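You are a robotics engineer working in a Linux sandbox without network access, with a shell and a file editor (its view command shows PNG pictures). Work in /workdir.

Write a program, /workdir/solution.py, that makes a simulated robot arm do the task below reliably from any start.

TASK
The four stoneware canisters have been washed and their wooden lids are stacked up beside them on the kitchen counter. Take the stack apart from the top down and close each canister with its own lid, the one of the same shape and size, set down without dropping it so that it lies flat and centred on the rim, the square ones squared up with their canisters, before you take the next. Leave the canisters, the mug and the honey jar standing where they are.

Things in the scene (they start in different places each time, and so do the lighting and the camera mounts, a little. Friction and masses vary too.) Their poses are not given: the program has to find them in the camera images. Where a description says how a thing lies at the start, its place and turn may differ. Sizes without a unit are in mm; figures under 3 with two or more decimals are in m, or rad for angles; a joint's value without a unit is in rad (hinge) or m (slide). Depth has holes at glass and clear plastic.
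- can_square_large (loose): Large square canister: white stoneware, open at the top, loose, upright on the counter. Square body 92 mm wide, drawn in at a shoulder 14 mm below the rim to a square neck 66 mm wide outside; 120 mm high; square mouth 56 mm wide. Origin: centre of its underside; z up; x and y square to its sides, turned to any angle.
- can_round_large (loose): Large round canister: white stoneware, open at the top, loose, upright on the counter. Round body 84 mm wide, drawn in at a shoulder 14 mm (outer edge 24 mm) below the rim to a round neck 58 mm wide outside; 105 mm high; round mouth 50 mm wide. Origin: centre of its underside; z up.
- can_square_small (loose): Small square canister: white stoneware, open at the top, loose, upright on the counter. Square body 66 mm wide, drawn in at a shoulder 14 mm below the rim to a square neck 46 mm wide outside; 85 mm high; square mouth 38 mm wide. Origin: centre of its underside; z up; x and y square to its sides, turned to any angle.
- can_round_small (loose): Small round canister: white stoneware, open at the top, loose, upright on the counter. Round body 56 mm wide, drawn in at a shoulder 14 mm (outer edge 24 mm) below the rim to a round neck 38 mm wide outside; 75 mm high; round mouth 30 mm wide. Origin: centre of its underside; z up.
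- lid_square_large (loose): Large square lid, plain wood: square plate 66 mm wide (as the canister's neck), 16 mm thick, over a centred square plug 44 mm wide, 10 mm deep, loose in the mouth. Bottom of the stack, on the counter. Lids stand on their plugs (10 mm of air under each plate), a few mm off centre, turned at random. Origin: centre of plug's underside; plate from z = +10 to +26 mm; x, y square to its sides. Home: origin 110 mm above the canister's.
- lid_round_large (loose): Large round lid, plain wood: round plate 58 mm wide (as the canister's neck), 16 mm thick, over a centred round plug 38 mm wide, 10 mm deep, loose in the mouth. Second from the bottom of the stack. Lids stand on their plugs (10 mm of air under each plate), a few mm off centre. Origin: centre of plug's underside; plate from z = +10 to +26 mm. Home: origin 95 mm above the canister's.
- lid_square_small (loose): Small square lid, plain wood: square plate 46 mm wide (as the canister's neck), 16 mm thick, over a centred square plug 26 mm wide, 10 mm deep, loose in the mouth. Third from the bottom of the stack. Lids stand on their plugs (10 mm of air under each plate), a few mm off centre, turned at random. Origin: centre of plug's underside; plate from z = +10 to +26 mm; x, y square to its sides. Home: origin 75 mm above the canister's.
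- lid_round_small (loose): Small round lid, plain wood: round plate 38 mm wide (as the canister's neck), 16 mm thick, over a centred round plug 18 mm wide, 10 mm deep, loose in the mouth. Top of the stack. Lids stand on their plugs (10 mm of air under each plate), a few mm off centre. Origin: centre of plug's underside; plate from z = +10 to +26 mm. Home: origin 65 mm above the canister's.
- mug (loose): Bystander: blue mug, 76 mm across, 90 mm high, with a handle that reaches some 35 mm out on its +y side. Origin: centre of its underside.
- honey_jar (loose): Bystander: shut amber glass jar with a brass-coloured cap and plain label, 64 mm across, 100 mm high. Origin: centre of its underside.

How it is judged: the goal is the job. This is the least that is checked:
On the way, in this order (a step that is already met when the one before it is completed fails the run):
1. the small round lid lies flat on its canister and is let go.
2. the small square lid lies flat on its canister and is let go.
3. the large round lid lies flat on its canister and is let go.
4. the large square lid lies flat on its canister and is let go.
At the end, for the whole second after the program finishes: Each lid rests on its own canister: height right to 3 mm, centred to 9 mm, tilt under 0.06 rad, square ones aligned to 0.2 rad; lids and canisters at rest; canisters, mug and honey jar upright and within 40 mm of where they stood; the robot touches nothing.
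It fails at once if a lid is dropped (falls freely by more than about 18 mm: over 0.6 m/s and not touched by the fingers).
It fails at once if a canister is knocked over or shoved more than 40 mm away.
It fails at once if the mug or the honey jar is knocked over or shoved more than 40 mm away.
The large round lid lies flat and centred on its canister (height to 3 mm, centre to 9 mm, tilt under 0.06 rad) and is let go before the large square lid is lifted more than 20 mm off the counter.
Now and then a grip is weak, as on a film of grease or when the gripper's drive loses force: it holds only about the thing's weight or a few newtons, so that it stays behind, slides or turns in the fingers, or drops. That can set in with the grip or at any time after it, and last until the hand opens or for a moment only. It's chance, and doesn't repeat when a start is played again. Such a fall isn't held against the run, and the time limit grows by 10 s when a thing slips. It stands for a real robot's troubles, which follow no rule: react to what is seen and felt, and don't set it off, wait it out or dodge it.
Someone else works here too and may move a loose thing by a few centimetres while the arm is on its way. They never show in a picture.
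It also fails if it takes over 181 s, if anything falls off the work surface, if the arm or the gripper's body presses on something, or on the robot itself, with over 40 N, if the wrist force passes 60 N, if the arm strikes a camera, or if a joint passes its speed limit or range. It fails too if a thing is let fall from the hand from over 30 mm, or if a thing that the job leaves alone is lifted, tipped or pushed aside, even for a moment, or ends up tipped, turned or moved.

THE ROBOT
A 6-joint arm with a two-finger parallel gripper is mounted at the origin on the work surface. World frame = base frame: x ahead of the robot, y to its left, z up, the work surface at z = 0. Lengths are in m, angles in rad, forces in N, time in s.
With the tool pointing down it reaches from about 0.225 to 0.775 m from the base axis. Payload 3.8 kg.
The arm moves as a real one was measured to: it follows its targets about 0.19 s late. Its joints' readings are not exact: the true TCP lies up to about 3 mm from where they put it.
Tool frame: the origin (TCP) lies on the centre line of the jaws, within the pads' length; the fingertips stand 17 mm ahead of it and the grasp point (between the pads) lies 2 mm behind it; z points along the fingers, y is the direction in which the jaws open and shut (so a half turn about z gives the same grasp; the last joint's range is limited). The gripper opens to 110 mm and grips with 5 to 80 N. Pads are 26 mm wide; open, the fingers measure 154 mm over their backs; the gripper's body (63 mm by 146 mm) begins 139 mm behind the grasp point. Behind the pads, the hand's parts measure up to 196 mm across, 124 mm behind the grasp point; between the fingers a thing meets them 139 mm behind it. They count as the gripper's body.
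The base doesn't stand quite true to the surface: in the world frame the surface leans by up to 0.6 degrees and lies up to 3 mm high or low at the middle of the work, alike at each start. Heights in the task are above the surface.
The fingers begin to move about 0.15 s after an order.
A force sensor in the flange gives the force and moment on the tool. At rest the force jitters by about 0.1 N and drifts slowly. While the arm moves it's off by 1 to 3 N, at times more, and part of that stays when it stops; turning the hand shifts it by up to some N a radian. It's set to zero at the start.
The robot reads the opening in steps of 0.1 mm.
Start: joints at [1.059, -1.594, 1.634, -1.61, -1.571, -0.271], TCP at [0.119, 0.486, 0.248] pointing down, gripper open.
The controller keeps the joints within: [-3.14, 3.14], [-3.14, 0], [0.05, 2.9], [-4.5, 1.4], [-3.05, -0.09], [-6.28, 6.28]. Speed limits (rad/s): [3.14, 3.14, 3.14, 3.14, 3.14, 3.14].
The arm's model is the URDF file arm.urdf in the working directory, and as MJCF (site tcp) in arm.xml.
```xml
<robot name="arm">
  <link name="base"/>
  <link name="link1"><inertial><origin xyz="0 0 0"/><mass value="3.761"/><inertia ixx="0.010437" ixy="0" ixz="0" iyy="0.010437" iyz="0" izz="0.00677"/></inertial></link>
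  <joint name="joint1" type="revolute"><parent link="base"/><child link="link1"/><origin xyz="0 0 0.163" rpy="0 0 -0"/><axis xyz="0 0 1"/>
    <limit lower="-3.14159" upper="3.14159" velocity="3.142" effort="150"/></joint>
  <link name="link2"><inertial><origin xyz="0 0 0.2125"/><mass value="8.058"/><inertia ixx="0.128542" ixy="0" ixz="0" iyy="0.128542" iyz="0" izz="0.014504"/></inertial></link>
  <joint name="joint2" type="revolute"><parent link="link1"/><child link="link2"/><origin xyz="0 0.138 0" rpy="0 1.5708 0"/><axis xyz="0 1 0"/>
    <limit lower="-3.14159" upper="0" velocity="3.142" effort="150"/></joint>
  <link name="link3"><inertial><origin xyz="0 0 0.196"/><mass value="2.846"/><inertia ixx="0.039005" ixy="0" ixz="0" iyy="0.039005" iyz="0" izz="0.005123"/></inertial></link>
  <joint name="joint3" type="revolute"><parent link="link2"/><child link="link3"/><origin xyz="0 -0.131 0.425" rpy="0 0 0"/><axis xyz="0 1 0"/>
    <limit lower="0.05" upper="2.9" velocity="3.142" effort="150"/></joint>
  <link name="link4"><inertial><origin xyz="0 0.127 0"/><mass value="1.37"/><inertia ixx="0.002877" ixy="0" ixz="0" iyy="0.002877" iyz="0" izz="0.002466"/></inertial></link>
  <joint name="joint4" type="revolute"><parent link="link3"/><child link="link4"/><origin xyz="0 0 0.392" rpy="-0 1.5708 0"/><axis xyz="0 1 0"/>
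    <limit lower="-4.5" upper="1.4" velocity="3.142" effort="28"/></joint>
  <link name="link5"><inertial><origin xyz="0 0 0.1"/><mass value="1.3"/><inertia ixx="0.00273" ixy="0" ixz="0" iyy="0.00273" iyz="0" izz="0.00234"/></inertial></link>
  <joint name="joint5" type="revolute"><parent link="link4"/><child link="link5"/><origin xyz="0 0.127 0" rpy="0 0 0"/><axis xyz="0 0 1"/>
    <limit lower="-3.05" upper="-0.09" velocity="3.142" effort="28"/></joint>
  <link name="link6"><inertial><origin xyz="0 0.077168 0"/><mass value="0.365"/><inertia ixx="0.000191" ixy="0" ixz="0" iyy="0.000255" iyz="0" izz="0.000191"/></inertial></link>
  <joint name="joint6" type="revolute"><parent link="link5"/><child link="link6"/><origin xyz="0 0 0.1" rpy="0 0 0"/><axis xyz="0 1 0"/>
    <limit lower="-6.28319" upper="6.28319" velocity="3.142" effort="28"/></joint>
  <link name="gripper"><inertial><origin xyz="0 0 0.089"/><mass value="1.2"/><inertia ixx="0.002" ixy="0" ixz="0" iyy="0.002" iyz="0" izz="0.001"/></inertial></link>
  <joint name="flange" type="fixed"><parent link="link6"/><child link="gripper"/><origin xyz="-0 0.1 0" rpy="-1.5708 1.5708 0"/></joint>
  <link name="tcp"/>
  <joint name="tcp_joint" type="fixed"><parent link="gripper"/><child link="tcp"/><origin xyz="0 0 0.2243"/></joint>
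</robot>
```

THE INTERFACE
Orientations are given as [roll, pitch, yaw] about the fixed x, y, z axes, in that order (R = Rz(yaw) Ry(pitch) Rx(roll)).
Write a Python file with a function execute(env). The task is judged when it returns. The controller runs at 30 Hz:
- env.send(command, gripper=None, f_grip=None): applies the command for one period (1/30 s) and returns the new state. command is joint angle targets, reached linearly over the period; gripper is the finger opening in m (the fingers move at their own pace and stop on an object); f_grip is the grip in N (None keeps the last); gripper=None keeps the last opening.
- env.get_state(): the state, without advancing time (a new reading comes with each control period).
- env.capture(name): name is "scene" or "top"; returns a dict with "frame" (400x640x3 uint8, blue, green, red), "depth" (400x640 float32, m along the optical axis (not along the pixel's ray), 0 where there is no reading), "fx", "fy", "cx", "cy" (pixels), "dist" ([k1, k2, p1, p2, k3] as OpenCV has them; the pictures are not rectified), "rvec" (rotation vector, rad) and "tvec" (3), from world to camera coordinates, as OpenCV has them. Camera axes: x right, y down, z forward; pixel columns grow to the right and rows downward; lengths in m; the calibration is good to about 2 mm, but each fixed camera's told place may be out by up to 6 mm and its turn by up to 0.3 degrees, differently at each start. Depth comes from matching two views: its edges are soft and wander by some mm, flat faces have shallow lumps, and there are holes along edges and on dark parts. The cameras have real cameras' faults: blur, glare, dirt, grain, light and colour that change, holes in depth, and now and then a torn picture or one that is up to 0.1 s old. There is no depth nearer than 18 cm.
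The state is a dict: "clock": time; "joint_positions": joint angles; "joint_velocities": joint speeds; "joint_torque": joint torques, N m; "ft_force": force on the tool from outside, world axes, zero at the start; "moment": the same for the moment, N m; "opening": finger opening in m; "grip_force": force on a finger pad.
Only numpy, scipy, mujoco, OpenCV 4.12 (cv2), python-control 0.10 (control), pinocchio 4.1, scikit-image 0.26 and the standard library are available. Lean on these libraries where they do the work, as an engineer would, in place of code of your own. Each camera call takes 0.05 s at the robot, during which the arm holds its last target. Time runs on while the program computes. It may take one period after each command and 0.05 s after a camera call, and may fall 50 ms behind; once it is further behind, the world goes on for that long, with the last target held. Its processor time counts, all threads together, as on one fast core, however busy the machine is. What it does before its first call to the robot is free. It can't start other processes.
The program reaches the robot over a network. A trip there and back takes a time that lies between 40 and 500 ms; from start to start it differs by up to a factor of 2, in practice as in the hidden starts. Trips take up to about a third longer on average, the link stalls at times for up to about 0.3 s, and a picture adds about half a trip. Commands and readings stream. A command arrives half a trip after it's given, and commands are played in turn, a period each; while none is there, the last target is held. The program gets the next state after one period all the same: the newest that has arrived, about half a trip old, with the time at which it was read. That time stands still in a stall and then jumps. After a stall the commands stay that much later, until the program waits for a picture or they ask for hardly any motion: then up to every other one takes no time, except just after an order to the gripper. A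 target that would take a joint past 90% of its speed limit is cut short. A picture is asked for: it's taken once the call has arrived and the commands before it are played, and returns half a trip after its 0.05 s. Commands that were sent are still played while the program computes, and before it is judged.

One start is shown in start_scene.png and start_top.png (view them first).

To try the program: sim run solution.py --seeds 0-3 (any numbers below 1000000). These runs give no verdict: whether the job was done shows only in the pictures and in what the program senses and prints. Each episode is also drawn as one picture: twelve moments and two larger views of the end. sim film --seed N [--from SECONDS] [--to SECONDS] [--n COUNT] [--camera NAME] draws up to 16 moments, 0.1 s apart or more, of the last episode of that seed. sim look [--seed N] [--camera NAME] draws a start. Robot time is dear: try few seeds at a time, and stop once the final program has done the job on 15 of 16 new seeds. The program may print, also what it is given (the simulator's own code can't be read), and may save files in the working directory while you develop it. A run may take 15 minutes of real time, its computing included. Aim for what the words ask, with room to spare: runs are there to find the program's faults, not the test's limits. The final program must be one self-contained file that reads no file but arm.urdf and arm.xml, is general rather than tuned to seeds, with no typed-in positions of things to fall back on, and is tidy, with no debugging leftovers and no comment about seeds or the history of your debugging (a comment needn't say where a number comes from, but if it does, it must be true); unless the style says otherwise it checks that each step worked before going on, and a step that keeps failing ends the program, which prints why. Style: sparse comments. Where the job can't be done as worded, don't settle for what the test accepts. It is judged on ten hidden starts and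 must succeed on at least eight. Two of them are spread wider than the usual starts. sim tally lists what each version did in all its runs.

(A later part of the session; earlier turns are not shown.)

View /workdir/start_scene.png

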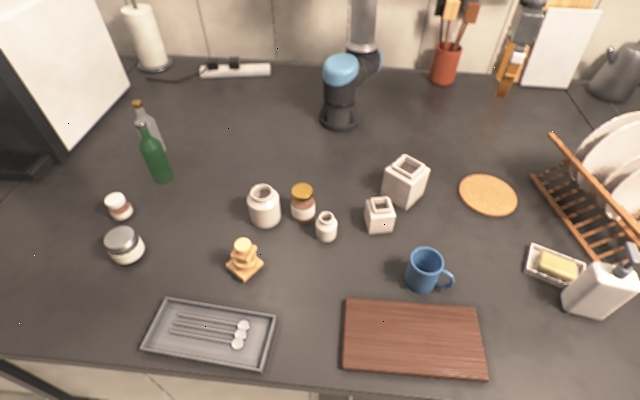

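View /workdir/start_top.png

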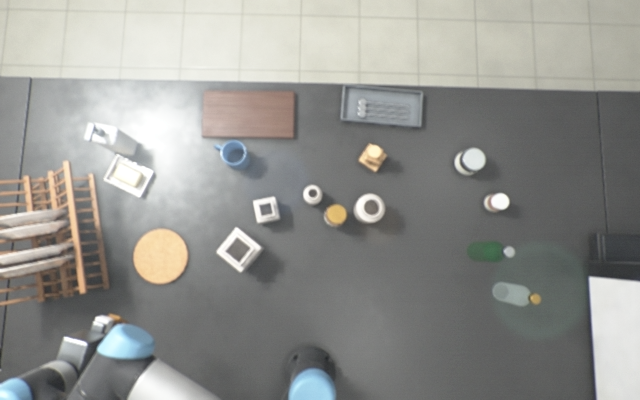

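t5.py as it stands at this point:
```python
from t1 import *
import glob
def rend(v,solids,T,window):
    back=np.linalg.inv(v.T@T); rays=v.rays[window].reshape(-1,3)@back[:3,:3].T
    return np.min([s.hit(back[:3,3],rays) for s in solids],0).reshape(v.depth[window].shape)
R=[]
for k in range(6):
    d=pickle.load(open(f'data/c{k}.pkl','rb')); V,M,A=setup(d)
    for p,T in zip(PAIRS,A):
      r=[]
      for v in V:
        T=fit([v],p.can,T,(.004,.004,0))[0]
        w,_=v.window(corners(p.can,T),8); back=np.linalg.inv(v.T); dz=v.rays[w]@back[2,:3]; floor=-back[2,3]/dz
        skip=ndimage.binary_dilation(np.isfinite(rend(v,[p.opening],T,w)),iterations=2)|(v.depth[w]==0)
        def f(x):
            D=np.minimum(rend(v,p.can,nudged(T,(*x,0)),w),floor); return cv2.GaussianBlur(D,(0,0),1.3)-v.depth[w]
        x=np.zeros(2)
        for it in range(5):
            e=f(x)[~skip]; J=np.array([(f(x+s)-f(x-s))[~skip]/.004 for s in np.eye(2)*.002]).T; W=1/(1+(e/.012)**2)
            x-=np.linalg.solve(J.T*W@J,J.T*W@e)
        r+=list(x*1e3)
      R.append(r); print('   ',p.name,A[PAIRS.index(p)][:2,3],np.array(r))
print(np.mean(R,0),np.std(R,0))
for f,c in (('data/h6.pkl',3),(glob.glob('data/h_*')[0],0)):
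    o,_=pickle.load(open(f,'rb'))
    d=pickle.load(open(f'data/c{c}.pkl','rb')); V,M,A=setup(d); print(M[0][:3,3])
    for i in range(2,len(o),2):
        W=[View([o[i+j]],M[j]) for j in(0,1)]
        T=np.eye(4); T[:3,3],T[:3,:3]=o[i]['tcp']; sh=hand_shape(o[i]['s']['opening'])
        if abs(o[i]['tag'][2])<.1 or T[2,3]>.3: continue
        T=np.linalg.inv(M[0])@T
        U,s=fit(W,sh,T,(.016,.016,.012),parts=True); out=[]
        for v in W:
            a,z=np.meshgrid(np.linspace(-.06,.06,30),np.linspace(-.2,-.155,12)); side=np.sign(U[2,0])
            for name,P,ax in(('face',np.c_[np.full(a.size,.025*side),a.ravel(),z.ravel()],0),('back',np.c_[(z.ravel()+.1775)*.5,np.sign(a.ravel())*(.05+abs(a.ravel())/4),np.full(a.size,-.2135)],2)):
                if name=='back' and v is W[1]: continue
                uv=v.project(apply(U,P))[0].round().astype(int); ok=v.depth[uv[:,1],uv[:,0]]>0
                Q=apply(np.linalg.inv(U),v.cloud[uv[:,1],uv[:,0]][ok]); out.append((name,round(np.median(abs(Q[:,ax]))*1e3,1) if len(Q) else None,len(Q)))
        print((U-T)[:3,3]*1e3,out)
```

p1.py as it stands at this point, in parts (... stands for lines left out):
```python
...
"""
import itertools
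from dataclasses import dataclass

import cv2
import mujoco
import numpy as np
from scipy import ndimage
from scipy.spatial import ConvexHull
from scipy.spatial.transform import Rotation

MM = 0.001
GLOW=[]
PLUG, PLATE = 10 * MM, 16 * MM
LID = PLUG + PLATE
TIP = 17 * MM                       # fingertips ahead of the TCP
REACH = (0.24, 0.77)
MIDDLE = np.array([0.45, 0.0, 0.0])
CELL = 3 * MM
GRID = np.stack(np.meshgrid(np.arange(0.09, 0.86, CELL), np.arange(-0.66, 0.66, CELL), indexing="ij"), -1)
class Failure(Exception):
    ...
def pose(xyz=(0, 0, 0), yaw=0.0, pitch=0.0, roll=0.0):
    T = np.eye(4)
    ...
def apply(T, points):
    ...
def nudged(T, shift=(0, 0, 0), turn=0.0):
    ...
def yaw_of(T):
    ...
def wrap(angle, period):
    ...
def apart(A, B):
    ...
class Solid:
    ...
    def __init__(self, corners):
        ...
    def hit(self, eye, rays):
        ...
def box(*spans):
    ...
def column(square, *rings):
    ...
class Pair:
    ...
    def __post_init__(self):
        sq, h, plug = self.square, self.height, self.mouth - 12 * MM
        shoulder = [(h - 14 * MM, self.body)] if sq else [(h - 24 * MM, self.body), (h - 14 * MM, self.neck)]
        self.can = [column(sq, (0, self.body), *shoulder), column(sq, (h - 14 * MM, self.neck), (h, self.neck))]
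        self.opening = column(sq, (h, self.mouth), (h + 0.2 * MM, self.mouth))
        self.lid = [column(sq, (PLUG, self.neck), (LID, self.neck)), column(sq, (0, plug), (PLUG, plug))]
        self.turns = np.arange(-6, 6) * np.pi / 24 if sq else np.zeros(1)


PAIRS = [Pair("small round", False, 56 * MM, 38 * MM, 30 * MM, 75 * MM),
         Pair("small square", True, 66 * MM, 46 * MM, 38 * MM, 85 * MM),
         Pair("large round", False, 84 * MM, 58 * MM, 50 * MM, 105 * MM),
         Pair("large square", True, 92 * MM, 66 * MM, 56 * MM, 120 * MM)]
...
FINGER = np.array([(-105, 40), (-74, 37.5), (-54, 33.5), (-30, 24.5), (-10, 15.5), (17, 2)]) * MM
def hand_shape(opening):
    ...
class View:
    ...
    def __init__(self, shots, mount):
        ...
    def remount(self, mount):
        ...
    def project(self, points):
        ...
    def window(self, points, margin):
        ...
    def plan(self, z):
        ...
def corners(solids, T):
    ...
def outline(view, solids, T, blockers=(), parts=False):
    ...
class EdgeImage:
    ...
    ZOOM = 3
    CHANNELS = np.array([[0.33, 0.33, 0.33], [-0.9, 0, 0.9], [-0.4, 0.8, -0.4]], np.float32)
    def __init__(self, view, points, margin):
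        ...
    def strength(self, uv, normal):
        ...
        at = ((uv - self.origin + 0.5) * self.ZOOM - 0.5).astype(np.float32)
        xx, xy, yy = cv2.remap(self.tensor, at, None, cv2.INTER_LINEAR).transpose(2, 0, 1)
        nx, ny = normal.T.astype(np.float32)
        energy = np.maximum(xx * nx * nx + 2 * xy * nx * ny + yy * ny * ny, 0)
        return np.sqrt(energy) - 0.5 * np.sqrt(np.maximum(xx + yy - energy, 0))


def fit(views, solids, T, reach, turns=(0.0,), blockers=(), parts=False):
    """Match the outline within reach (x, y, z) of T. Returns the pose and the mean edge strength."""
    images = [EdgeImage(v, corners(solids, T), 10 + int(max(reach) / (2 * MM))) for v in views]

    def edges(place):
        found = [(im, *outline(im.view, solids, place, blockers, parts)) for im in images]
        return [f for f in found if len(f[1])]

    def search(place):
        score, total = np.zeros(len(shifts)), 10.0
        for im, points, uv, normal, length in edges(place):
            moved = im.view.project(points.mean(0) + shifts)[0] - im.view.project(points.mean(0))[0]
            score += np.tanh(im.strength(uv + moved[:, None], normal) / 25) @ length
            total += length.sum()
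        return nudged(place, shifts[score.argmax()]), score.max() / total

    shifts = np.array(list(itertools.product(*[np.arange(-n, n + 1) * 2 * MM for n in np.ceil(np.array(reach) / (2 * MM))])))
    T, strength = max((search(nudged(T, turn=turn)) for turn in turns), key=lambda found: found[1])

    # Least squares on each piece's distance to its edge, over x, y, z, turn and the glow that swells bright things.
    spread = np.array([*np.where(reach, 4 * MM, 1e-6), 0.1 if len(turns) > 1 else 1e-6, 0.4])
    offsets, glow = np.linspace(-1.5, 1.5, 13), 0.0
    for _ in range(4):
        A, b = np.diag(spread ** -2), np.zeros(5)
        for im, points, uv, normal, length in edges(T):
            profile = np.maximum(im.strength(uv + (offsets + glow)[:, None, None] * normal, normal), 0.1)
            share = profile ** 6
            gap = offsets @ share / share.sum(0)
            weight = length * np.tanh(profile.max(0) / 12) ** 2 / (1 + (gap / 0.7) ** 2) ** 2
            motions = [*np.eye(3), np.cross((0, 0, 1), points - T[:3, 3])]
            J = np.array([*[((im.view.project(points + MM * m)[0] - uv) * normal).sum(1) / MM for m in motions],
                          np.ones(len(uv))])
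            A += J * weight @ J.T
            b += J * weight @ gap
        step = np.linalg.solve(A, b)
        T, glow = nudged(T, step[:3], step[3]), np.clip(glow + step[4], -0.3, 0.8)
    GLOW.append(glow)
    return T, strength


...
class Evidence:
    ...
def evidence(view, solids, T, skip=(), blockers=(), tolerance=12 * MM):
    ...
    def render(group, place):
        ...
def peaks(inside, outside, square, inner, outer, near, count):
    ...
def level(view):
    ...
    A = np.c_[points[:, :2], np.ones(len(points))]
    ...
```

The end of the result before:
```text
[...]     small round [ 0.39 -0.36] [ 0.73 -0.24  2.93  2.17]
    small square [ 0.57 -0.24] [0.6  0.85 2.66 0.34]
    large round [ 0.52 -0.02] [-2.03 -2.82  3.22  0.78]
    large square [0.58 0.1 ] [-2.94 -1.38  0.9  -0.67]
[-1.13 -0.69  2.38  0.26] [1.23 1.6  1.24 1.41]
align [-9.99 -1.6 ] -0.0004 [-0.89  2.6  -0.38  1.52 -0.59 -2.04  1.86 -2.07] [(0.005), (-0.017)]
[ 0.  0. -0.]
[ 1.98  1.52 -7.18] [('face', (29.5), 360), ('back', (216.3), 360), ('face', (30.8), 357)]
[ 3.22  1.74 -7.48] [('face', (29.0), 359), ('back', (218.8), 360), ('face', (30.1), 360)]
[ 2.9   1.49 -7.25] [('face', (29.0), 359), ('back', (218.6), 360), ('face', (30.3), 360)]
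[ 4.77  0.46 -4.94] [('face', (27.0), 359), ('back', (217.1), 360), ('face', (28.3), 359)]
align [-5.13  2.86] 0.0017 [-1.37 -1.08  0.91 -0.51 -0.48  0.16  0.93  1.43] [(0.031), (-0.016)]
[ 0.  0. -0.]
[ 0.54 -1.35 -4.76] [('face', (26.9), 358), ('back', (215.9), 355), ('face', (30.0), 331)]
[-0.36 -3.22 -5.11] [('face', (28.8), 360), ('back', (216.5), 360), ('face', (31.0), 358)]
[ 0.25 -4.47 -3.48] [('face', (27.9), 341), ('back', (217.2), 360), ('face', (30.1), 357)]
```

```bash
cd /workdir; cat > t6.py <<'E'
exec(open('t5.py').read().split("R=[]")[0])
import p1,io,contextlib
S=[]
for k in range(6):
    d=pickle.load(open(f'data/c{k}.pkl','rb'))
    with contextlib.redirect_stdout(io.StringIO()): V,M,A=setup(d)
    for p,T in zip(PAIRS,A):
      r=[]
      for v in V:
        T=fit([v],p.can,T,(.004,.004,0))[0]
        w,_=v.window(corners(p.can,T),8); back=np.linalg.inv(v.T); dz=v.rays[w]@back[2,:3]; floor=-back[2,3]/dz
        skip=ndimage.binary_dilation(np.isfinite(rend(v,[p.opening],T,w)),iterations=2)|(v.depth[w]==0)
        def f(x):
            D=np.minimum(rend(v,p.can,nudged(T,(*x,0)),w),floor); return cv2.GaussianBlur(D,(0,0),1.3)-v.depth[w]
        x=np.zeros(2)
        for it in range(5):
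            e=f(x)[~skip]; J=np.array([(f(x+s)-f(x-s))[~skip]/.004 for s in np.eye(2)*.002]).T; W=1/(1+(e/.012)**2)
            x-=np.linalg.solve(J.T*W@J,J.T*W@e)
        r.append(nudged(T,(*x,0)))
      S.append((V,p,r))
def spread(P):
    D=(P[:,1]-P[:,0]).reshape(6,4,2); return (D-D.mean(1,keepdims=True)).std((0,1))*1e3*1.15
Pd=np.array([[t[:2,3] for t in r] for V,p,r in S]); print('depth between cameras',spread(Pd))
for c in (0,.002,.003,.004,.006):
    P=[];p1.GLOW.clear()
    for V,p,r in S:
        sq,h=p.square,p.height
        sh=[column(sq,(0,p.body-2*c),(c+1e-4,p.body),*([(h-.014,p.body)] if sq else [(h-.024,p.body),(h-.014,p.neck)])),p.can[1]]
        P.append([fit([v],sh,t,(.006,.006,0))[0][:2,3] for v,t in zip(V,r)])
    P=np.array(P); print(c,'depth-edge',((Pd-P)*1e3).mean(0).ravel(),((Pd-P)*1e3).std(0).ravel(),'glow',np.mean(np.reshape(p1.GLOW,(-1,2)),0),'between',spread(P),'avg',spread((P+Pd)/2))
E
OMP_NUM_THREADS=1 python t6.py
```

```text
depth between cameras [1.06 2.01]
0 depth-edge [-1.13 -0.66  2.41  0.29] [1.21 1.57 1.21 1.39] glow [-0.02 -0.14] between [1.23 1.66] avg [0.88 1.69]
0.002 depth-edge [-1.05 -0.72  1.72  0.17] [1.21 1.49 1.23 1.2 ] glow [ 0.01 -0.05] between [1.27 1.72] avg [0.89 1.72]
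0.003 depth-edge [-1.01 -0.75  1.39  0.09] [1.21 1.45 1.26 1.12] glow [0.03 0.  ] between [1.32 1.75] avg [0.92 1.72]
0.004 depth-edge [-0.97 -0.76  1.11  0.03] [1.23 1.43 1.27 1.03] glow [0.04 0.05] between [1.33 1.79] avg [0.92 1.74]
0.006 depth-edge [-0.89 -0.81  0.57 -0.08] [1.23 1.37 1.32 0.89] glow [0.07 0.14] between [1.36 1.85] avg [0.92 1.77]
```

```bash
cd /workdir; python - <<'E'
s=open('p1.py').read()
s=s.replace("GLOW=[]\n","").replace("    GLOW.append(glow)\n","")
s=s.replace('''self.can = [column(sq, (0, self.body), *shoulder), column(sq, (h - 14 * MM, self.neck), (h, self.neck))]''',
'''foot = [(0, self.body - 8 * MM), (4 * MM, self.body)]
        self.can = [column(sq, *foot, *shoulder), column(sq, (h - 14 * MM, self.neck), (h, self.neck))]''')
s=s.replace("from scipy import ndimage","from scipy import ndimage")
a=s.index('def fit(views'); 
s=s[:a]+'''def render(view, window, solids, T):
    back = np.linalg.inv(view.T @ T)
    rays = view.rays[window] @ back[:3, :3].T
    return np.min([s.hit(back[:3, 3], rays.reshape(-1, 3)) for s in solids], 0).reshape(rays.shape[:2])


def expected_depth(view, solids, T, blockers=(), inset=1):
    """Window on a thing, its depth there, and the pixels that lie well inside its unhidden part."""
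    window, _ = view.window(corners(solids, T), 3)
    depth = render(view, window, solids, T)
    mask = np.isfinite(depth)
    for group, place in blockers:
        mask &= render(view, window, group, place) > depth
    soft = ndimage.gaussian_filter(np.where(mask, depth, 0), 1) / (ndimage.gaussian_filter(1.0 * mask, 1) + 1e-9)
    return window, soft, ndimage.binary_erosion(mask, iterations=inset)


def fit(views, solids, T, reach, turns=(0.0,), blockers=(), parts=False):
    """Match outline and depth within reach (x, y, z) of T. Returns the pose and the mean edge strength."""
    images = [EdgeImage(v, corners(solids, T), 10 + int(max(reach) / (2 * MM))) for v in views]
    steps = np.ceil(np.array(reach) / (2 * MM))
    shifts = np.array(list(itertools.product(*[np.arange(-n, n + 1) * 2 * MM for n in steps])))

    def edges(place):
        found = [(im, *outline(im.view, solids, place, blockers, parts)) for im in images]
        return [f for f in found if len(f[1])]

    def search(place):
        score, total = np.zeros(len(shifts)), 10.0
        for im, points, uv, normal, length in edges(place):
            moved = im.view.project(points.mean(0) + shifts)[0] - im.view.project(points.mean(0))[0]
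            score += np.tanh(im.strength(uv + moved[:, None], normal) / 25) @ length
            total += length.sum()
        score -= 0.02 * total * ((shifts / max(reach)) ** 2).sum(1)
        return nudged(place, shifts[score.argmax()]), score.max() / total

    T, strength = max((search(nudged(T, turn=turn)) for turn in turns), key=lambda found: found[1])

    # Robust least squares over x, y, z and turn; edge gaps are in pixels, depth gaps in units of 6 mm.
    stiffness = np.array([*np.where(reach, 4 * MM, 1e-6), 0.1 if len(turns) > 1 else 1e-6]) ** -2
    offsets = np.linspace(-1.5, 1.5, 13)
    for _ in range(4):
        terms = []
        for im, points, uv, normal, length in edges(T):
            profile = np.maximum(im.strength(uv + offsets[:, None, None] * normal, normal), 0.1)
            gap = offsets @ profile ** 6 / (profile ** 6).sum(0)
            motions = [*np.eye(3), np.cross((0, 0, 1), points - T[:3, 3])]
            J = [((im.view.project(points + MM * m)[0] - uv) * normal).sum(1) / MM for m in motions]
            terms.append((np.array(J), gap, length * np.tanh(profile.max(0) / 12) ** 2 / (1 + (gap / 0.7) ** 2) ** 2))
        for view in views:
            window, depth, mask = expected_depth(view, solids, T, blockers, inset=3)
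            mask &= view.depth[window] > 0
            slope = np.dstack(np.gradient(depth)[::-1])[mask]
            (uv, z), (uv_moved, z_moved) = view.project(T[:3, 3]), view.project(T[:3, 3] + MM * np.eye(3))
            J = ((z_moved - z)[:, None] - (uv_moved - uv) @ slope.T) / MM / (6 * MM)
            gap = (view.depth[window] - depth)[mask] / (6 * MM)
            weight = (np.linalg.norm(slope, axis=1) < 8 * MM) / (1 + (gap / 1.5) ** 2) ** 2
            terms.append((np.vstack([J, np.zeros(len(gap))]), gap, weight))
        J, gap, weight = (np.hstack(t) for t in zip(*terms))
        step = np.linalg.solve(J * weight @ J.T + np.diag(stiffness), J * weight @ gap)
        T = nudged(T, step[:3], step[3])
    return T, strength


@dataclass
class Evidence:
    """Shares of a thing's pixels that are in sight and, of those, at the right depth; and their colour."""
    shown: float = 0.0
    agree: float = 0.0
    warmth: float = 0.0


def evidence(view, solids, T, blockers=()):
    window, depth, mask = expected_depth(view, solids, T, blockers)
    error = (view.depth[window] - depth)[mask]
    shown = error > -35 * MM
    if shown.sum() < 8:
        return Evidence()
    return Evidence(shown.mean(), (abs(error[shown]) < 12 * MM).mean(), np.median(view.warmth[window][mask][shown]))


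class PileImage:
    """A view's window on a pile of upright lids. Wood on wood shows little edge, so the pile is matched whole."""
    ZOOM = 4

    def __init__(self, view, points):
        self.view = view
        window, self.origin = view.window(points, 9)
        patch = cv2.GaussianBlur(cv2.transform(view.frame[window], EdgeImage.CHANNELS), (0, 0), 0.6)
        slope = np.array(np.gradient(patch, axis=(0, 1)))
        self.slope = (slope / (1 + (slope ** 2).sum((0, 3))[..., None] / 100) ** 0.3).reshape(-1, 3)
        self.height = view.cloud[window][..., 2]
        self.valid = (view.depth[window] > 0) & (self.height < points[:, 2].max() + 20 * MM)

    def misfit(self, pile):
        """Draws wood, top faces, the topmost face and height in mm, and compares them with the picture."""
        rows, cols = self.height.shape
        canvas = np.zeros((rows * self.ZOOM, cols * self.ZOOM, 4), np.uint8)
        for pair, T in pile:
            for solid in pair.lid[::-1]:
                points = apply(T, solid.corners)
                uv = np.int32(((self.view.project(points)[0] - self.origin + 0.5) * self.ZOOM - 0.5) * 16)
                z = points[:, 2] / MM
                cv2.fillConvexPoly(canvas, cv2.convexHull(uv), (255, 0, 0, z.mean()), shift=4)
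            cv2.fillConvexPoly(canvas, uv[len(uv) // 2:], (255, 255, 255 * (pair is pile[-1][0]), z.max()), shift=4)
        drawn = cv2.resize(canvas, (cols, rows), interpolation=cv2.INTER_AREA).astype(np.float32)
        shades = np.array(np.gradient(cv2.GaussianBlur(drawn[..., :3], (0, 0), 1.0), axis=(0, 1))).reshape(-1, 3)
        match = shades.T @ self.slope
        explained = (match * np.linalg.solve(shades.T @ shades + np.eye(3), match)).sum()
        error = (cv2.GaussianBlur(drawn[..., 3], (0, 0), 1.3) - self.height / MM)[self.valid]
        return np.log1p((error / 8) ** 2).sum() - explained / 100


def fit_pile(views, pile):
    """Pattern search over the places and turns of (pair, pose) entries, bottom first."""
    images = [PileImage(v, np.vstack([corners(p.lid, T) for p, T in pile])) for v in views]

    def cost(trial):
        stagger = np.diff([T[:2, 3] for _, T in trial], axis=0) / (5 * MM)
        return sum(im.misfit(trial) for im in images) + (stagger ** 2).sum()

    best = cost(pile)
    all_round = np.arange(1, 12) * np.pi / 24
    for step, turns in ((4 * MM, all_round), (2 * MM, all_round), (MM, (-0.06, 0.06)), (MM / 2, (-0.03, 0.03))):
        slides = [(step * np.array(d), 0) for d in ((1, 0, 0), (-1, 0, 0), (0, 1, 0), (0, -1, 0))]
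        batches = [(range(len(pile)), slides)]
        batches += [([i], [((0, 0, 0), t) for t in turns]) for i, (p, _) in enumerate(pile) if p.square]
        batches += [([i], slides) for i in range(len(pile))]
        for _ in range(5):
            before = best
            for group, moves in batches:
                trials = [[(p, nudged(T, *m) if i in group else T) for i, (p, T) in enumerate(pile)] for m in moves]
                best, pile = min([(best, pile), *((cost(t), t) for t in trials)], key=lambda found: found[0])
            if best == before:
                break
    return pile


def peaks(inside, outside, square, inner, outer, near=None):
    """Best places and turns at which the mask `inner` lies on the map `inside` and `outer` off the map `outside`.

    The masks are functions of the distance from the axis (for a square, along the farther side).
    """
    x, y = np.meshgrid(*[np.arange(-27, 28) * CELL] * 2, indexing="ij")
    yaws = np.arange(6) * np.pi / 12 if square else [0.0]
    maps = []
    for yaw in yaws:
        c, s = np.cos(yaw), np.sin(yaw)
        r = np.maximum(abs(c * x + s * y), abs(c * y - s * x)) if square else np.hypot(x, y)
        on, off = (cv2.filter2D(np.float32(m), -1, k(r) / k(r).sum()) for m, k in ((inside, inner), (outside, outer)))
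        maps.append(on * (1 - off))
    score = cv2.GaussianBlur(np.max(maps, 0), (0, 0), 0.7)
    radius = np.linalg.norm(GRID, axis=2)
    score[(radius < REACH[0]) | (radius > REACH[1])] = 0
    if near is not None:
        score[np.linalg.norm(GRID - near[:2, 3], axis=2) > 0.09] = 0
    for _ in range(3):
        cell = np.unravel_index(score.argmax(), score.shape)
        if score[cell] < 0.3:
            return
        yield GRID[cell], yaws[np.argmax([m[cell] for m in maps])], score[cell]
        score[np.linalg.norm(GRID - GRID[cell], axis=2) < 0.04] = 0


def level(view):
    """Mount that puts the counter, as this view's depth shows it, at z = 0."""
    points = view.cloud[view.counter][::3] - MIDDLE
    A = np.c_[points[:, :2], np.ones(len(points))]
    plane = np.array([0, 0, np.median(points[:, 2])])
    for limit in (10 * MM, 6 * MM, 5 * MM, 5 * MM):
        flat = abs(points[:, 2] - A @ plane) < limit
        plane = np.linalg.lstsq(A[flat], points[flat, 2], rcond=None)[0]
    return pose(MIDDLE + (0, 0, plane[2]), pitch=-plane[0], roll=plane[1]) @ pose(-MIDDLE)


def fit_can(views, pair, T, reach, blockers=()):
    turns = np.arange(-2, 3) * 0.08 if pair.square else (0.0,)
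    return fit(views, pair.can, T, (reach, reach, 0), turns, [([pair.opening], T), *blockers])[0]


def can_evidence(view, pair, T, blockers=()):
    return evidence(view, pair.can, T, [([pair.opening], T), *blockers])


def find_can(top, pair):
    """The open canister, anywhere in reach: a white ring of the right size and height around a hollow."""
    height, warmth = top.plan(pair.height - 10 * MM)
    mouth, body = pair.mouth / 2, pair.body / 2
    found = []
    for xy, yaw, score in peaks((abs(height - pair.height + 18 * MM) < 18 * MM) & (abs(warmth) < 0.14),
                                height > pair.height - 35 * MM, pair.square,
                                lambda r: (r > mouth + 2 * MM) & (r < body - 2 * MM),
                                lambda r: (r < mouth - 6 * MM) | (abs(r - body - 9.5 * MM) < 1.5 * MM)):
        T = fit_can([top], pair, pose((*xy, 0), yaw), 12 * MM)
        found.append((score * can_evidence(top, pair, T).agree * (1 - evidence(top, [pair.opening], T).agree), T))
    score, T = max(found, key=lambda f: f[0], default=(0, None))
    return T if score > 0.3 else None


def find_pile(views, pairs, near=None):
    """The stack of these lids (bottom first) as (pair, pose) entries, or None."""
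    z, half = len(pairs) * LID, pairs[-1].neck / 2
    height, warmth = views[0].plan(z)
    found = []
    for xy, yaw, score in peaks((abs(height - z) < 12 * MM) & (warmth > 0.04), height > z - 13 * MM, pairs[-1].square,
                                lambda r: r < half - 4 * MM, lambda r: abs(r - half - 8 * MM) < 2 * MM, near):
        pile = fit_pile(views, [(p, pose((*xy, i * LID), yaw)) for i, p in enumerate(pairs)])
        agree = [pile_evidence(v, pile) for v in views]
        found.append((score * np.average([e.agree for e in agree], weights=[e.shown + 0.01 for e in agree]), pile))
        if found[-1][0] > 0.7:
            break
    score, pile = max(found, key=lambda f: f[0], default=(0, None))
    return pile if score > 0.45 else None


def pile_evidence(view, pile, blockers=()):
    return evidence(view, [Solid(corners(p.lid[:1], T)) for p, T in pile], np.eye(4), blockers)


# ---------------------------------------------------------------- moving

RATE = 30
GRIP = 25.0
TRAVEL = 0.21                       # TCP height between jobs
LANE = 0.26                         # with the hand this near the base the top camera sees the work
BITE = 13 * MM                      # of a plate's side between the pads


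def hand_pose(place):
    """place is (x, y, z, turn, forward tilt) of the TCP; at zero the hand points down and its jaws lie along y."""
    return pose(place[:3], yaw=place[3], pitch=np.pi - place[4])


class Arm:
    def __init__(self, env):
        self.env = env
        self.model = mujoco.MjModel.from_xml_path("arm.xml")
        self.data = mujoco.MjData(self.model)
        self.state = env.get_state()
        self.q = np.array(self.state["joint_positions"])
        self.base = np.eye(4)               # counter frame to base frame, as the top camera has it
        self.bias = np.zeros((3, 3))        # seen less reckoned TCP, linear in (1, x, y) about MIDDLE
        start = self.forward(self.q)
        self.place = np.array([*start[:3, 3], np.arctan2(-start[0, 1], start[1, 1]), 0.0])

    def forward(self, q):
        self.data.qpos[:] = q
        mujoco.mj_kinematics(self.model, self.data)
        T = np.eye(4)
        T[:3, :3], T[:3, 3] = self.data.site("tcp").xmat.reshape(3, 3), self.data.site("tcp").xpos
        return T

    def offset(self, T):
        return np.r_[1, (T[:3, 3] - MIDDLE)[:2]] @ self.bias

    def inverse(self, T, q):
        goal = self.base @ nudged(T, -self.offset(T))
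        J = np.zeros((6, 6))
        for _ in range(12):
            now = self.forward(q)
            error = np.r_[(goal - now)[:3, 3], Rotation.from_matrix(goal[:3, :3] @ now[:3, :3].T).as_rotvec()]
            if abs(error).max() < 1e-5:
                low, high = self.model.jnt_range.T
                if (q > low + 0.03).all() and (q < high - 0.03).all():
                    return q
                break
            mujoco.mj_comPos(self.model, self.data)
            mujoco.mj_jacSite(self.model, self.data, J[:3], J[3:], self.data.site("tcp").id)
            q = q + np.clip(np.linalg.solve(J, error), -0.1, 0.1)
        raise Failure(f"the arm cannot reach {T[:3, 3].round(3)}")

    def measured(self):
        T = np.linalg.inv(self.base) @ self.forward(self.state["joint_positions"])
        return nudged(T, self.offset(T))

    def hand(self):
        return hand_shape(self.state["opening"]), self.measured()

    def send(self, **grip):
        self.state = self.env.send(self.q, **grip)

    def move(self, place, speed=0.3, stop=None, steady=False):
        """Straight move at a mean speed. Returns False if stop() cut it short."""
        start, change = self.place, np.array(place, float) - self.place
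        length = np.linalg.norm(change[:3])
        seconds = max(length / speed, abs(change[3:]).max() / 0.9, np.sqrt(length / 0.12), 0.3)
        for t in np.linspace(0, 1, int(seconds * RATE) + 1)[1:]:
            self.place = start + change * (t if steady else (1 - np.cos(np.pi * t)) / 2)
            self.q = self.inverse(hand_pose(self.place), self.q)
            self.send()
            if stop and stop():
                return False
        return True

    def to_height(self, z, **how):
        return self.move([*self.place[:2], z, *self.place[3:]], **how)

    def settle(self, stop=None):
        for _ in range(3 * RATE):
            self.send()
            if stop and stop():
                return False
            if abs(self.state["joint_positions"] - self.q).max() < 6e-4:
                break
        return True

    def force(self, periods=6):
        readings = []
        for _ in range(periods):
            self.send()
            readings.append(self.state["ft_force"])
        return np.mean(readings, 0)

    def open(self, width):
        self.send(gripper=width)
        for _ in range(3 * RATE):
            if abs(self.state["opening"] - width) < 1.5 * MM:
                return
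            self.send()
        raise Failure("the fingers do not reach the opening asked for")

    def close(self):
        """Closes until the fingers have stopped, and returns the opening."""
        history = [self.state["opening"]]
        self.send(gripper=0.0, f_grip=GRIP)
        for _ in range(3 * RATE):
            self.send()
            history.append(self.state["opening"])
            if history[-1] < history[0] - 2 * MM and len(history) > 12 and np.ptp(history[-12:]) < 0.3 * MM:
                break
        return history[-1]


def clearance(points, place, opening):
    """Least level distance from the upright hand to obstacles, each point standing for a column down to the counter."""
    rise = points[:, 2] - (place[2] - TIP) + 8 * MM
    points, rise = points[rise > 0], rise[rise > 0]
    local = abs(apply(np.linalg.inv(pose(place[:3], place[3])), points))
    along = opening / 2 + np.interp(rise, (0.04, 0.07, 0.12), (0.022, 0.034, 0.043))
    along = np.where(rise > 0.15, np.maximum(along, 0.073), along)
    across = np.interp(rise, (0.15, 0.155, 0.22, 0.23), (0.015, 0.032, 0.032, 0.05))
    gap = np.c_[local[:, 0] - across, local[:, 1] - along]
    distance = np.linalg.norm(np.maximum(gap, 0), axis=1) + np.minimum(gap.max(1), 0)
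    return np.sort(np.r_[distance, 1, 1, 1])[2]


# ---------------------------------------------------------------- the job

class Retry(Exception):
    """This try at a lid has gone wrong; look again and start it over."""


class Job:
    def __init__(self, env):
        self.env = env
        self.arm = Arm(env)
        self.mounts = {"top": np.eye(4), "scene": np.eye(4)}
        self.cans = {}
        self.pile = None

    def say(self, text):
        print(f"{self.arm.state['clock']:6.1f} s  {text}")

    def view(self, name, shots=1):
        view = View([self.env.capture(name) for _ in range(shots)], self.mounts[name])
        self.arm.state = self.env.get_state()
        return view

    def survey(self):
        """Levels both cameras, finds canisters and stack, and aligns the scene camera with the top one."""
        top, scene = self.views = self.view("top", 3), self.view("scene", 3)
        for name, view in zip(self.mounts, self.views):
            self.mounts[name] = self.mounts[name] @ level(view)
            view.remount(self.mounts[name])
        self.first = top
        shifts = []
        for pair in PAIRS:
            T = self.cans[pair.name] = find_can(top, pair)
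            if T is None:
                raise Retry(f"the {pair.name} canister is not to be seen")
            shifts.append((fit_can([scene], pair, T, 22 * MM) - T)[:3, 3])
        self.mounts["scene"] = self.mounts["scene"] @ pose(np.median(shifts, 0))
        scene.remount(self.mounts["scene"])
        self.say(f"DBG shifts {(np.array(shifts)[:,:2]*1e3).round(1).tolist()}")
        self.pile = find_pile(self.views, PAIRS[::-1])
        if self.pile is None:
            raise Retry("the stack of lids is not to be seen")

    def calibrate(self):
        """Shows the tilted hand to both cameras and learns how far it is from where the joints put it."""
        arm = self.arm
        arm.base = self.mounts["top"]
        arm.send(gripper=60 * MM)
        places, errors = [], []
        for x, y in ((0.5, 0.25), (0.66, 0.0), (0.5, -0.25)):
            arm.move((x, y, TRAVEL, 0, 0.8))
            arm.settle()
            for _ in range(2):
                views = self.view("top"), self.view("scene")
                shape, T = arm.hand()
                seen, strength = fit(views, shape, T, (18 * MM, 18 * MM, 12 * MM), parts=True)
                agree = min(evidence(v, shape[:1], seen).agree for v in views)
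                self.say(f"DBG hand {((seen-T)[:3,3]*1e3).round(1)} {strength:.2f} {agree:.2f}")
                if strength > 0.2 and agree > 0.6:
                    places.append(np.r_[1, (T[:3, 3] - MIDDLE)[:2]])
                    errors.append((seen - T)[:3, 3])
                    break
        if not errors:
            raise Failure("the cameras do not find the hand, so they cannot be tied to the arm")
        A = np.array(places)
        reckoned = arm.measured()
        arm.bias = np.linalg.solve(A.T @ A + np.diag([0, 0.04, 0.04]), A.T @ np.array(errors))
        arm.place[:3] += arm.offset(reckoned)

    def look(self, towards):
        """Draws the hand back and takes fresh views and obstacles."""
        arm = self.arm
        if arm.place[2] < TRAVEL - 5 * MM:
            arm.to_height(TRAVEL, speed=0.15)
        arm.move((LANE, np.clip(towards[1, 3], -0.25, 0.25), TRAVEL, 0, 0))
        arm.settle()
        self.views = self.view("top", 2), self.view("scene")
        top = self.views[0]
        points = top.cloud[top.depth > 0]
        points = points[(points[:, 2] > 10 * MM) & (points[:, 0] > 0.15) & (abs(points[:, 1]) < 0.7)]
        own = (points[:, 2] > 0.32) | ((points[:, 2] > 0.15) & (points[:, 0] < LANE + 0.06) & (abs(points[:, 1]) < 0.36))
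        self.obstacles = points[~own]

    def locate_can(self, pair):
        T = self.cans[pair.name]
        T = fit_can(self.views, pair, T, 6 * MM)
        if can_evidence(self.views[0], pair, T).agree < 0.5 or apart(T, self.cans[pair.name]) > 4 * MM:
            found = find_can(self.views[0], pair)
            if found is None:
                raise Retry(f"the {pair.name} canister is not where it was, and not to be seen")
            T = fit_can(self.views, pair, found, 6 * MM)
            self.say(f"the {pair.name} canister has moved {apart(T, self.cans[pair.name]) / MM:.0f} mm")
        self.cans[pair.name] = T
        return T

    def choose_turn(self, pair, T, z, opening, own_radius):
        """Hand turn at a lid or canister: clear of the neighbours, and open to the scene camera if it can be."""
        others = self.obstacles[np.linalg.norm(self.obstacles[:, :2] - T[:2, 3], axis=1) > own_radius]
        sight = np.arctan2(*(self.views[1].eye - T[:3, 3])[1::-1])
        turns = yaw_of(T) + np.arange(2) * np.pi / 2 if pair.square else sight + np.arange(12) * np.pi / 12
        turns = sight + wrap(turns - sight, np.pi)
        room = np.array([clearance(others, (*T[:2, 3], z, turn), opening) for turn in turns])
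        best = np.argmax(np.minimum(room, 15 * MM) - 4 * MM * abs(turns - sight))
        self.say(f"DBG turn {turns[best]:.2f} room {room[best]*1e3:.0f}")
        if room[best] < 0:
            raise Retry("there is no room for the fingers")
        return turns[best]

    def passing_height(self, goal, width, hang):
        """Lowest TCP height at which the hand, with a load hanging below the fingertips, clears the way to goal."""
        way = np.linspace(self.arm.place[:4], goal[:4], 16)
        for z in np.arange(goal[2], 0.36, 10 * MM):
            if all(clearance(self.obstacles, (x, y, z - hang - 12 * MM, turn), width) > 25 * MM for x, y, _, turn in way):
                break
        return z

    def pick(self, pair, pile):
        """Grips the top lid of a pile by its plate. Returns the lid's pose in the hand."""
        arm, T = self.arm, pile[-1][1]
        opening = pair.neck + 26 * MM
        z = T[2, 3] + LID - BITE + TIP
        turn = self.choose_turn(pair, T, z, opening, 0.06)
        hover = np.array([*T[:2, 3], z + BITE + 18 * MM, turn, 0])
        before = pile_evidence(self.views[1], pile)
        arm.send(gripper=opening)
        arm.move([*hover[:2], max(TRAVEL, hover[2]), turn, 0])
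        arm.open(opening)
        scene = self.view("scene")
        self.check_unmoved(before, pile_evidence(scene, pile, [arm.hand()]), "lid")
        arm.move(hover, speed=0.15)
        arm.settle()
        scene = self.view("scene")
        self.check_unmoved(before, pile_evidence(scene, pile, [arm.hand()]), "lid")
        rest = arm.force(3)

        def bumped():
            return arm.state["ft_force"][2] - rest[2] > 6

        if not (arm.to_height(z, speed=0.025, stop=bumped) and arm.settle(bumped)):
            raise Retry("the fingers touched something on the way down")
        width = arm.close()
        self.say(f"DBG width {width*1e3:.1f} F {(arm.state['ft_force']-rest).round(1)}")
        if abs(width - pair.neck) > 3 * MM:
            arm.open(opening)
            raise Retry(f"the fingers closed to {width / MM:.0f} mm")
        held = np.linalg.inv(arm.measured()) @ pose(T[:3, 3], turn)
        held[1, 3] = 0
        return held

    def check_unmoved(self, before, now, what):
        self.say(f"DBG {what} {before.shown:.2f} {before.agree:.2f} -> {now.shown:.2f} {now.agree:.2f}")
        if min(before.shown, now.shown) > 0.2 and now.agree < before.agree - 0.2:
            raise Retry(f"the {what} has moved")

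    def place(self, pair, held, can):
        arm = self.arm

        def lost():
            return arm.state["opening"] < pair.neck - 5 * MM

        def go(place, **how):
            if not arm.move(place, stop=lost, **how):
                raise Retry("the lid slipped from the fingers")

        def seat_for(target, turn):
            offset = hand_pose((0, 0, 0, turn, 0))[:3, :3] @ held[:3, 3]
            return np.array([*(target[:3, 3] + (0, 0, pair.height - PLUG) - offset), turn, 0])

        release = pair.neck + 16 * MM
        turn = self.choose_turn(pair, can, seat_for(can, 0)[2], release, pair.body * (0.71 if pair.square else 0.5) + 12 * MM)
        up = np.array([0, 0, 1, 0, 0])
        hover = seat_for(can, turn) + up * (PLUG + 15 * MM)
        z = max(self.passing_height(hover, pair.neck, LID - BITE), arm.place[2] + 25 * MM)
        go([*arm.place[:2], z, *arm.place[3:]], speed=0.12)
        go([*hover[:2], z, turn, 0], speed=0.22)
        go(hover, speed=0.1)
        arm.settle()
        if lost():
            raise Retry("the lid slipped from the fingers")
        scene = self.view("scene", 2)
        shape, hand = arm.hand()
        seen_hand, hs = fit([scene], shape, hand, (4 * MM, 4 * MM, 4 * MM), parts=True, blockers=[(pair.lid, hand @ held)])
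        lid, ls = fit([scene], pair.lid, hand @ held, (8 * MM, 6 * MM, 8 * MM), blockers=[(shape, hand)])
        lid0, _ = fit([scene], pair.lid, hand @ held, (8 * MM, 6 * MM, 0), blockers=[(shape, hand)])
        bl = [(shape, hand), (pair.lid, lid)]
        seen_can = fit_can([scene], pair, can, 6 * MM, bl)
        f = lambda A: (A[:3, 3] * 1e3).round(1)
        self.say(f"DBG hand {f(seen_hand-hand)} {hs:.2f} lid {f(lid-hand@held)} {f(lid0-hand@held)} {ls:.2f} {evidence(scene,pair.lid[:1],lid,[(shape,hand)])} can {f(seen_can-can)}")
        self.check_unmoved(can_evidence(self.views[1], pair, can), can_evidence(scene, pair, can, bl), "canister")
        seat = seat_for(can, turn)
        go(seat + up * (PLUG + 4 * MM), speed=0.03)
        arm.settle()
        rest = arm.force()

        def touched():
            return arm.state["ft_force"][2] - rest[2] > 2.5

        if arm.to_height(seat[2] - 6 * MM, speed=0.005, stop=touched, steady=True) and arm.settle(touched):
            self.say("DBG no touch")
        gap = arm.measured()[2, 3] - seat[2]
        arm.to_height(seat[2] + gap)
        arm.settle()
        self.say(f"DBG touch at {gap*1e3:.1f} F {(arm.force(3)-rest).round(1)}")
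        arm.open(release)
        arm.to_height(arm.place[2] + 30 * MM, speed=0.06)

    def close_can(self, pair, remaining):
        self.look(self.pile[-1][1])
        can = self.locate_can(pair)
        pile = find_pile(self.views, remaining, self.pile[-1][1])
        if pile is None:
            raise Retry("no pile")
        self.pile = pile
        held = self.pick(pair, pile)
        self.place(pair, held, can)

    def run(self):
        self.survey()
        self.calibrate()
        for i, pair in enumerate(PAIRS):
            for _ in range(2):
                try:
                    self.close_can(pair, PAIRS[i:][::-1])
                    break
                except Retry as why:
                    self.say(why)
                    if abs(self.arm.state["opening"] - pair.neck) < 3 * MM:
                        return
            else:
                self.look(self.pile[-1][1])
                return
        self.look(self.pile[-1][1])
        for pair in PAIRS:
            can = self.cans[pair.name]
            seat = nudged(can, (0, 0, pair.height - PLUG))
            lid, s = fit(self.views, pair.lid[:1], seat, (8 * MM, 8 * MM, 6 * MM), pair.turns)
            self.say(f"DBG final {((lid-seat)[:3,3]*1e3).round(1)} {wrap(yaw_of(lid)-yaw_of(seat),np.pi/2):.2f} {s:.2f}")


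def execute(env):
    try:
        Job(env).run()
    except Failure as why:
        print("stopped:", why)
'''
open('solution.py','w').write(s)
E
cat > dev.py <<'E'
import sys,pickle,numpy as np
sys.path.insert(0,'/workdir')
import solution
class Rec:
    def __init__(s,env): s.env=env; s.log=[]; s.caps=[]; s.name=None
    def get_state(s): return s.env.get_state()
    def send(s,q,**k):
        st=s.env.send(q,**k); s.log.append((np.array(q),k,st)); return st
    def capture(s,n):
        c=s.env.capture(n)
        if s.name is None: s.name='%.4f'%abs(c['rvec'][0]); print('REC',s.name); s.f=open(f'/workdir/data/r_{s.name}.pkl','wb'); s.n=0
        pickle.dump(('cap',dict(c,name=n,s=s.env.get_state()),s.log[s.n:]),s.f); s.n=len(s.log); s.f.flush(); return c
def execute(env):
    r=Rec(env)
    try: solution.execute(r)
    finally: pickle.dump(('end',None,r.log[r.n:]),r.f); r.f.close()
E
cat > t7.py <<'E'
from solution import *
import pickle,time
class E:
    def __init__(s,d): s.d={n:[c for c in d if c['name']==n] for n in('top','scene')}
    def get_state(s): return dict(clock=0,joint_positions=np.array([1.059,-1.594,1.634,-1.61,-1.571,-0.271]))
    def capture(s,n): return s.d[n].pop(0)
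for k in range(6):
    j=Job(E(pickle.load(open(f'data/c{k}.pkl','rb')))); t=time.process_time(); j.survey(); print(time.process_time()-t,j.pile[-1][1][:3,3],j.arm.place,[pile_evidence(v,j.pile) for v in j.views])
E
OMP_NUM_THREADS=1 python t7.py
```

```text
   0.0 s  DBG shifts [[-4.7, 3.1], [-2.6, 2.9], [-2.8, 6.0], [0.5, 4.9]]
0.956384365 [4.29500000e-01 5.55111512e-16 7.80000000e-02] [0.11907117 0.4854552  0.24782812 1.3299964  0.        ] [Evidence(shown=np.float64(0.9863387978142076), agree=np.float64(0.8060941828254847), warmth=np.float32(0.17123109)), Evidence(shown=np.float64(0.9983333333333333), agree=np.float64(0.9482470784641068), warmth=np.float32(0.14504209))]
   0.0 s  DBG shifts [[-10.8, 2.1], [-10.0, 6.0], [-9.4, 2.4], [-10.4, 1.8]]
0.9587787160000001 [ 0.5335 -0.0715  0.078 ] [0.11907117 0.4854552  0.24782812 1.3299964  0.        ] [Evidence(shown=np.float64(1.0), agree=np.float64(0.9782608695652174), warmth=np.float32(0.19298619)), Evidence(shown=np.float64(0.9921976592977894), agree=np.float64(0.9410222804718218), warmth=np.float32(0.18271254))]
   0.0 s  DBG shifts [[2.8, -9.2], [3.8, -6.5], [5.2, -10.2], [5.0, -6.7]]
0.7638943409999999 [0.3765 0.226  0.078 ] [0.11907117 0.4854552  0.24782812 1.3299964  0.        ] [Evidence(shown=np.float64(0.9974293059125964), agree=np.float64(0.8402061855670103), warmth=np.float32(0.16252717)), Evidence(shown=np.float64(0.9938744257274119), agree=np.float64(0.9337442218798151), warmth=np.float32(0.17636876))]
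   0.0 s  DBG shifts [[-8.1, 2.2], [-9.8, -1.1], [-6.3, -3.4], [-7.9, -1.5]]
0.8009613040000003 [0.3395 0.3365 0.078 ] [0.11907117 0.4854552  0.24782812 1.3299964  0.        ] [Evidence(shown=np.float64(0.9977678571428571), agree=np.float64(0.8747203579418344), warmth=np.float32(0.1606252)), Evidence(shown=np.float64(0.99836867862969), agree=np.float64(0.9035947712418301), warmth=np.float32(0.18191916))]
   0.0 s  DBG shifts [[-1.8, -0.4], [-1.9, 3.0], [-0.5, 1.4], [-2.0, 0.5]]
0.854451965 [ 0.3625 -0.287   0.078 ] [0.11907117 0.4854552  0.24782812 1.3299964  0.        ] [Evidence(shown=np.float64(0.972027972027972), agree=np.float64(0.8393285371702638), warmth=np.float32(0.21591955)), Evidence(shown=np.float64(0.9870340356564019), agree=np.float64(0.8932676518883416), warmth=np.float32(0.16934541))]
   0.0 s  DBG shifts [[0.8, -3.5], [0.5, -2.3], [-0.3, -2.2], [-1.7, -3.5]]
0.7675378249999998 [ 0.427  -0.2115  0.078 ] [0.11907117 0.4854552  0.24782812 1.3299964  0.        ] [Evidence(shown=np.float64(0.9976303317535545), agree=np.float64(0.7814726840855107), warmth=np.float32(0.16123486)), Evidence(shown=np.float64(1.0), agree=np.float64(0.9504373177842566), warmth=np.float32(0.17775983))]
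```

```bash
cd /workdir; python - <<'E'
s=open('solution.py').read()
s=s.replace('''        self.base = np.eye(4)               # counter frame to base frame, as the top camera has it
        self.bias = np.zeros((3, 3))        # seen less reckoned TCP, linear in (1, x, y) about MIDDLE
        start = self.forward(self.q)
        self.place = np.array([*start[:3, 3], np.arctan2(-start[0, 1], start[1, 1]), 0.0])
''','''        start = self.forward(self.q)
        self.place = np.array([0, 0, 0, np.arctan2(-start[0, 1], start[1, 1]), 0.0])
        self.register(np.eye(4), np.zeros((3, 3)))

    def register(self, base, bias):
        """base takes counter to base coordinates; bias is seen less reckoned TCP, linear in (1, x, y) about MIDDLE."""
        self.base, self.bias = base, bias
        self.place[:3] = self.tcp(self.q)[:3, 3]
''')
s=s.replace('''    def measured(self):
        T = np.linalg.inv(self.base) @ self.forward(self.state["joint_positions"])
        return nudged(T, self.offset(T))
''','''    def tcp(self, q):
        T = np.linalg.inv(self.base) @ self.forward(q)
        return nudged(T, self.offset(T))

    def measured(self):
        return self.tcp(self.state["joint_positions"])
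''')
s=s.replace('arm.base = self.mounts["top"]','arm.register(self.mounts["top"], arm.bias)')
s=s.replace('''        reckoned = arm.measured()
        arm.bias = np.linalg.solve(A.T @ A + np.diag([0, 0.04, 0.04]), A.T @ np.array(errors))
        arm.place[:3] += arm.offset(reckoned)
''','''        arm.register(arm.base, np.linalg.solve(A.T @ A + np.diag([0, 0.04, 0.04]), A.T @ np.array(errors)))
''')
open('solution.py','w').write(s)
E
sim run dev.py --seeds 3-4 | sed 's/np.float..//g'
```

```text
seed 3: stopped at 82.11 s: the program stopped with an error, or used up its computing time (82.11 s, 3.26 s of it while the program computed)
  peaks (forces smoothed over 0.04 s; joint_speed as a share of its limit): {'wrist_N': 17.11, 'joint_speed': 0.36}
  printed:
    Traceback (most recent call last):
      File "/workdir/dev.py", line 15, in execute
        try: solution.execute(r)
             ~~~~~~~~~~~~~~~~^^^
      File "/workdir/solution.py", line 835, in execute
        Job(env).run()
        ~~~~~~~~~~~~^^
      File "/workdir/solution.py", line 816, in run
        self.close_can(pair, PAIRS[i:][::-1])
        ~~~~~~~~~~~~~~^^^^^^^^^^^^^^^^^^^^^^^
      File "/workdir/solution.py", line 801, in close_can
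        self.look(self.pile[-1][1])
        ~~~~~~~~~^^^^^^^^^^^^^^^^^^
      File "/workdir/solution.py", line 670, in look
        self.views = self.view("top", 2), self.view("scene")
                     ~~~~~~~~~^^^^^^^^^^
      File "/workdir/solution.py", line 615, in view
        view = View([self.env.capture(name) for _ in range(shots)], self.mounts[name])
                     ~~~~~~~~~~~~~~~~^^^^^^
      File "/workdir/dev.py", line 12, in capture
        pickle.dump(('cap',dict(c,name=n,s=s.env.get_state()),s.log[s.n:]),s.f); s.n=len(s.log); s.f.flush(); return c
        ~~~~~~~~~~~^^^^^^^^^^^^^^^^^^^^^^^^^^^^^^^^^^^^^^^^^^^^^^^^^^^^^^^^^^^^
    OSError: [Errno 27] File too large
    
    During handling of the above exception, another exception occurred:
    
    Traceback (most recent call last):
      File "/workdir/dev.py", line 16, in execute
        finally: pickle.dump(('end',None,r.log[r.n:]),r.f); r.f.close()
                 ~~~~~~~~~~~^^^^^^^^^^^^^^^^^^^^^^^^^^^^^^
    OSError: [Errno 27] File too large
    REC 2.1830
       2.2 s  DBG shifts [[-5.1, 3.1], [-2.5, 2.8], [-3.1, 6.3], [0.6, 5.3]]
       6.4 s  DBG hand [-0.1 -2.7 -1.6] 0.56 0.91
       9.6 s  DBG hand [ 0.8 -3.4 -1.2] 0.66 0.91
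      12.9 s  DBG hand [ 0.1 -4.   0. ] 0.63 0.92
      16.5 s  DBG turn 0.06 room 147
      18.5 s  DBG lid 0.99 0.96 -> 0.96 0.96
      20.3 s  DBG lid 0.99 0.96 -> 0.98 0.92
      23.2 s  DBG width 33.4 F [ 0.4 -0.7 -0.8]
      23.8 s  the fingers closed to 33 mm
      27.6 s  DBG turn 0.07 room 205
      29.6 s  DBG lid 0.96 0.94 -> 0.97 0.93
      31.4 s  DBG lid 0.96 0.94 -> 0.96 0.95
      34.6 s  DBG width 35.8 F [-0.1  0.6 -1. ]
      34.6 s  DBG turn -0.39 room 153
      38.8 s  DBG hand [ 1.1 -1.9  0.7] 0.37 lid [11.2 -3.8 -1.8] [1.7 1.6 0. ] 0.31 Evidence(shown=(0.9345794392523364), agree=(0.695), warmth=(0.14265382)) can [ 0.1 -0.3  0. ]
      38.8 s  DBG canister 0.97 0.95 -> 0.98 0.97
      45.0 s  DBG touch at -4.0 F [ 0.2  0.6 -1.1]
      50.6 s  DBG turn 0.13 room 43
      52.5 s  DBG lid 0.96 0.95 -> 0.99 0.97
      54.4 s  DBG lid 0.96 0.95 -> 0.99 0.92
      57.1 s  DBG width 43.4 F [ 0.7 -0.4 -1.7]
      57.1 s  DBG turn -0.16 room 134
      60.7 s  DBG hand [ 1.2 -0.8  0.9] 0.50 lid [-0.7 -0.1 -0.3] [-0.8 -0.  -0. ] 0.45 Evidence(shown=(0.9896551724137931), agree=(0.9477351916376306), warmth=(0.15976633)) can [-0.7 -0.5 -0. ]
      60.7 s  DBG canister 0.99 0.97 -> 1.00 0.97
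      66.2 s  DBG touch at -0.5 F [ 0.1 -0.5  1.1]
      71.7 s  DBG turn 0.07 room 34
      73.5 s  DBG lid 0.98 0.94 -> 0.98 0.95
      75.5 s  DBG lid 0.98 0.94 -> 1.00 0.95
      78.2 s  DBG width 53.8 F [ 0.2 -0.1  0.2]
      78.7 s  the fingers closed to 54 mm
seed 4: ran (41.48 s, 2.73 s of it while the program computed)
  peaks (forces smoothed over 0.04 s; joint_speed as a share of its limit): {'wrist_N': 1.34, 'joint_speed': 0.36}
  printed:
    REC 2.1480
       2.6 s  DBG shifts [[-1.9, -0.1], [-1.3, 2.7], [0.2, 1.4], [-2.4, 0.4]]
       7.2 s  DBG hand [-4.7 -0.6 -3.1] 0.54 0.91
      10.5 s  DBG hand [-4.7 -1.9 -3.6] 0.63 0.90
      14.0 s  DBG hand [-6.2 -2.  -2.5] 0.49 0.86
      17.6 s  DBG turn 0.44 room 71
      19.5 s  DBG lid 0.96 0.94 -> 0.97 0.93
      21.4 s  DBG lid 0.96 0.94 -> 0.96 0.92
      24.2 s  DBG width 35.0 F [ 0.1 -0.6  0.4]
      24.8 s  the fingers closed to 35 mm
      28.7 s  DBG turn 0.44 room 111
      30.6 s  DBG lid 0.96 0.89 -> 0.96 0.89
      32.5 s  DBG lid 0.96 0.89 -> 0.93 0.93
      35.4 s  DBG width 35.0 F [ 0.2  1.  -0.1]
      36.0 s  the fingers closed to 35 mm
seed 3 drawn, picture: /workdir/pics/film_11_3.png
seed 4 drawn, picture: /workdir/pics/film_11_4.png
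2 run
```

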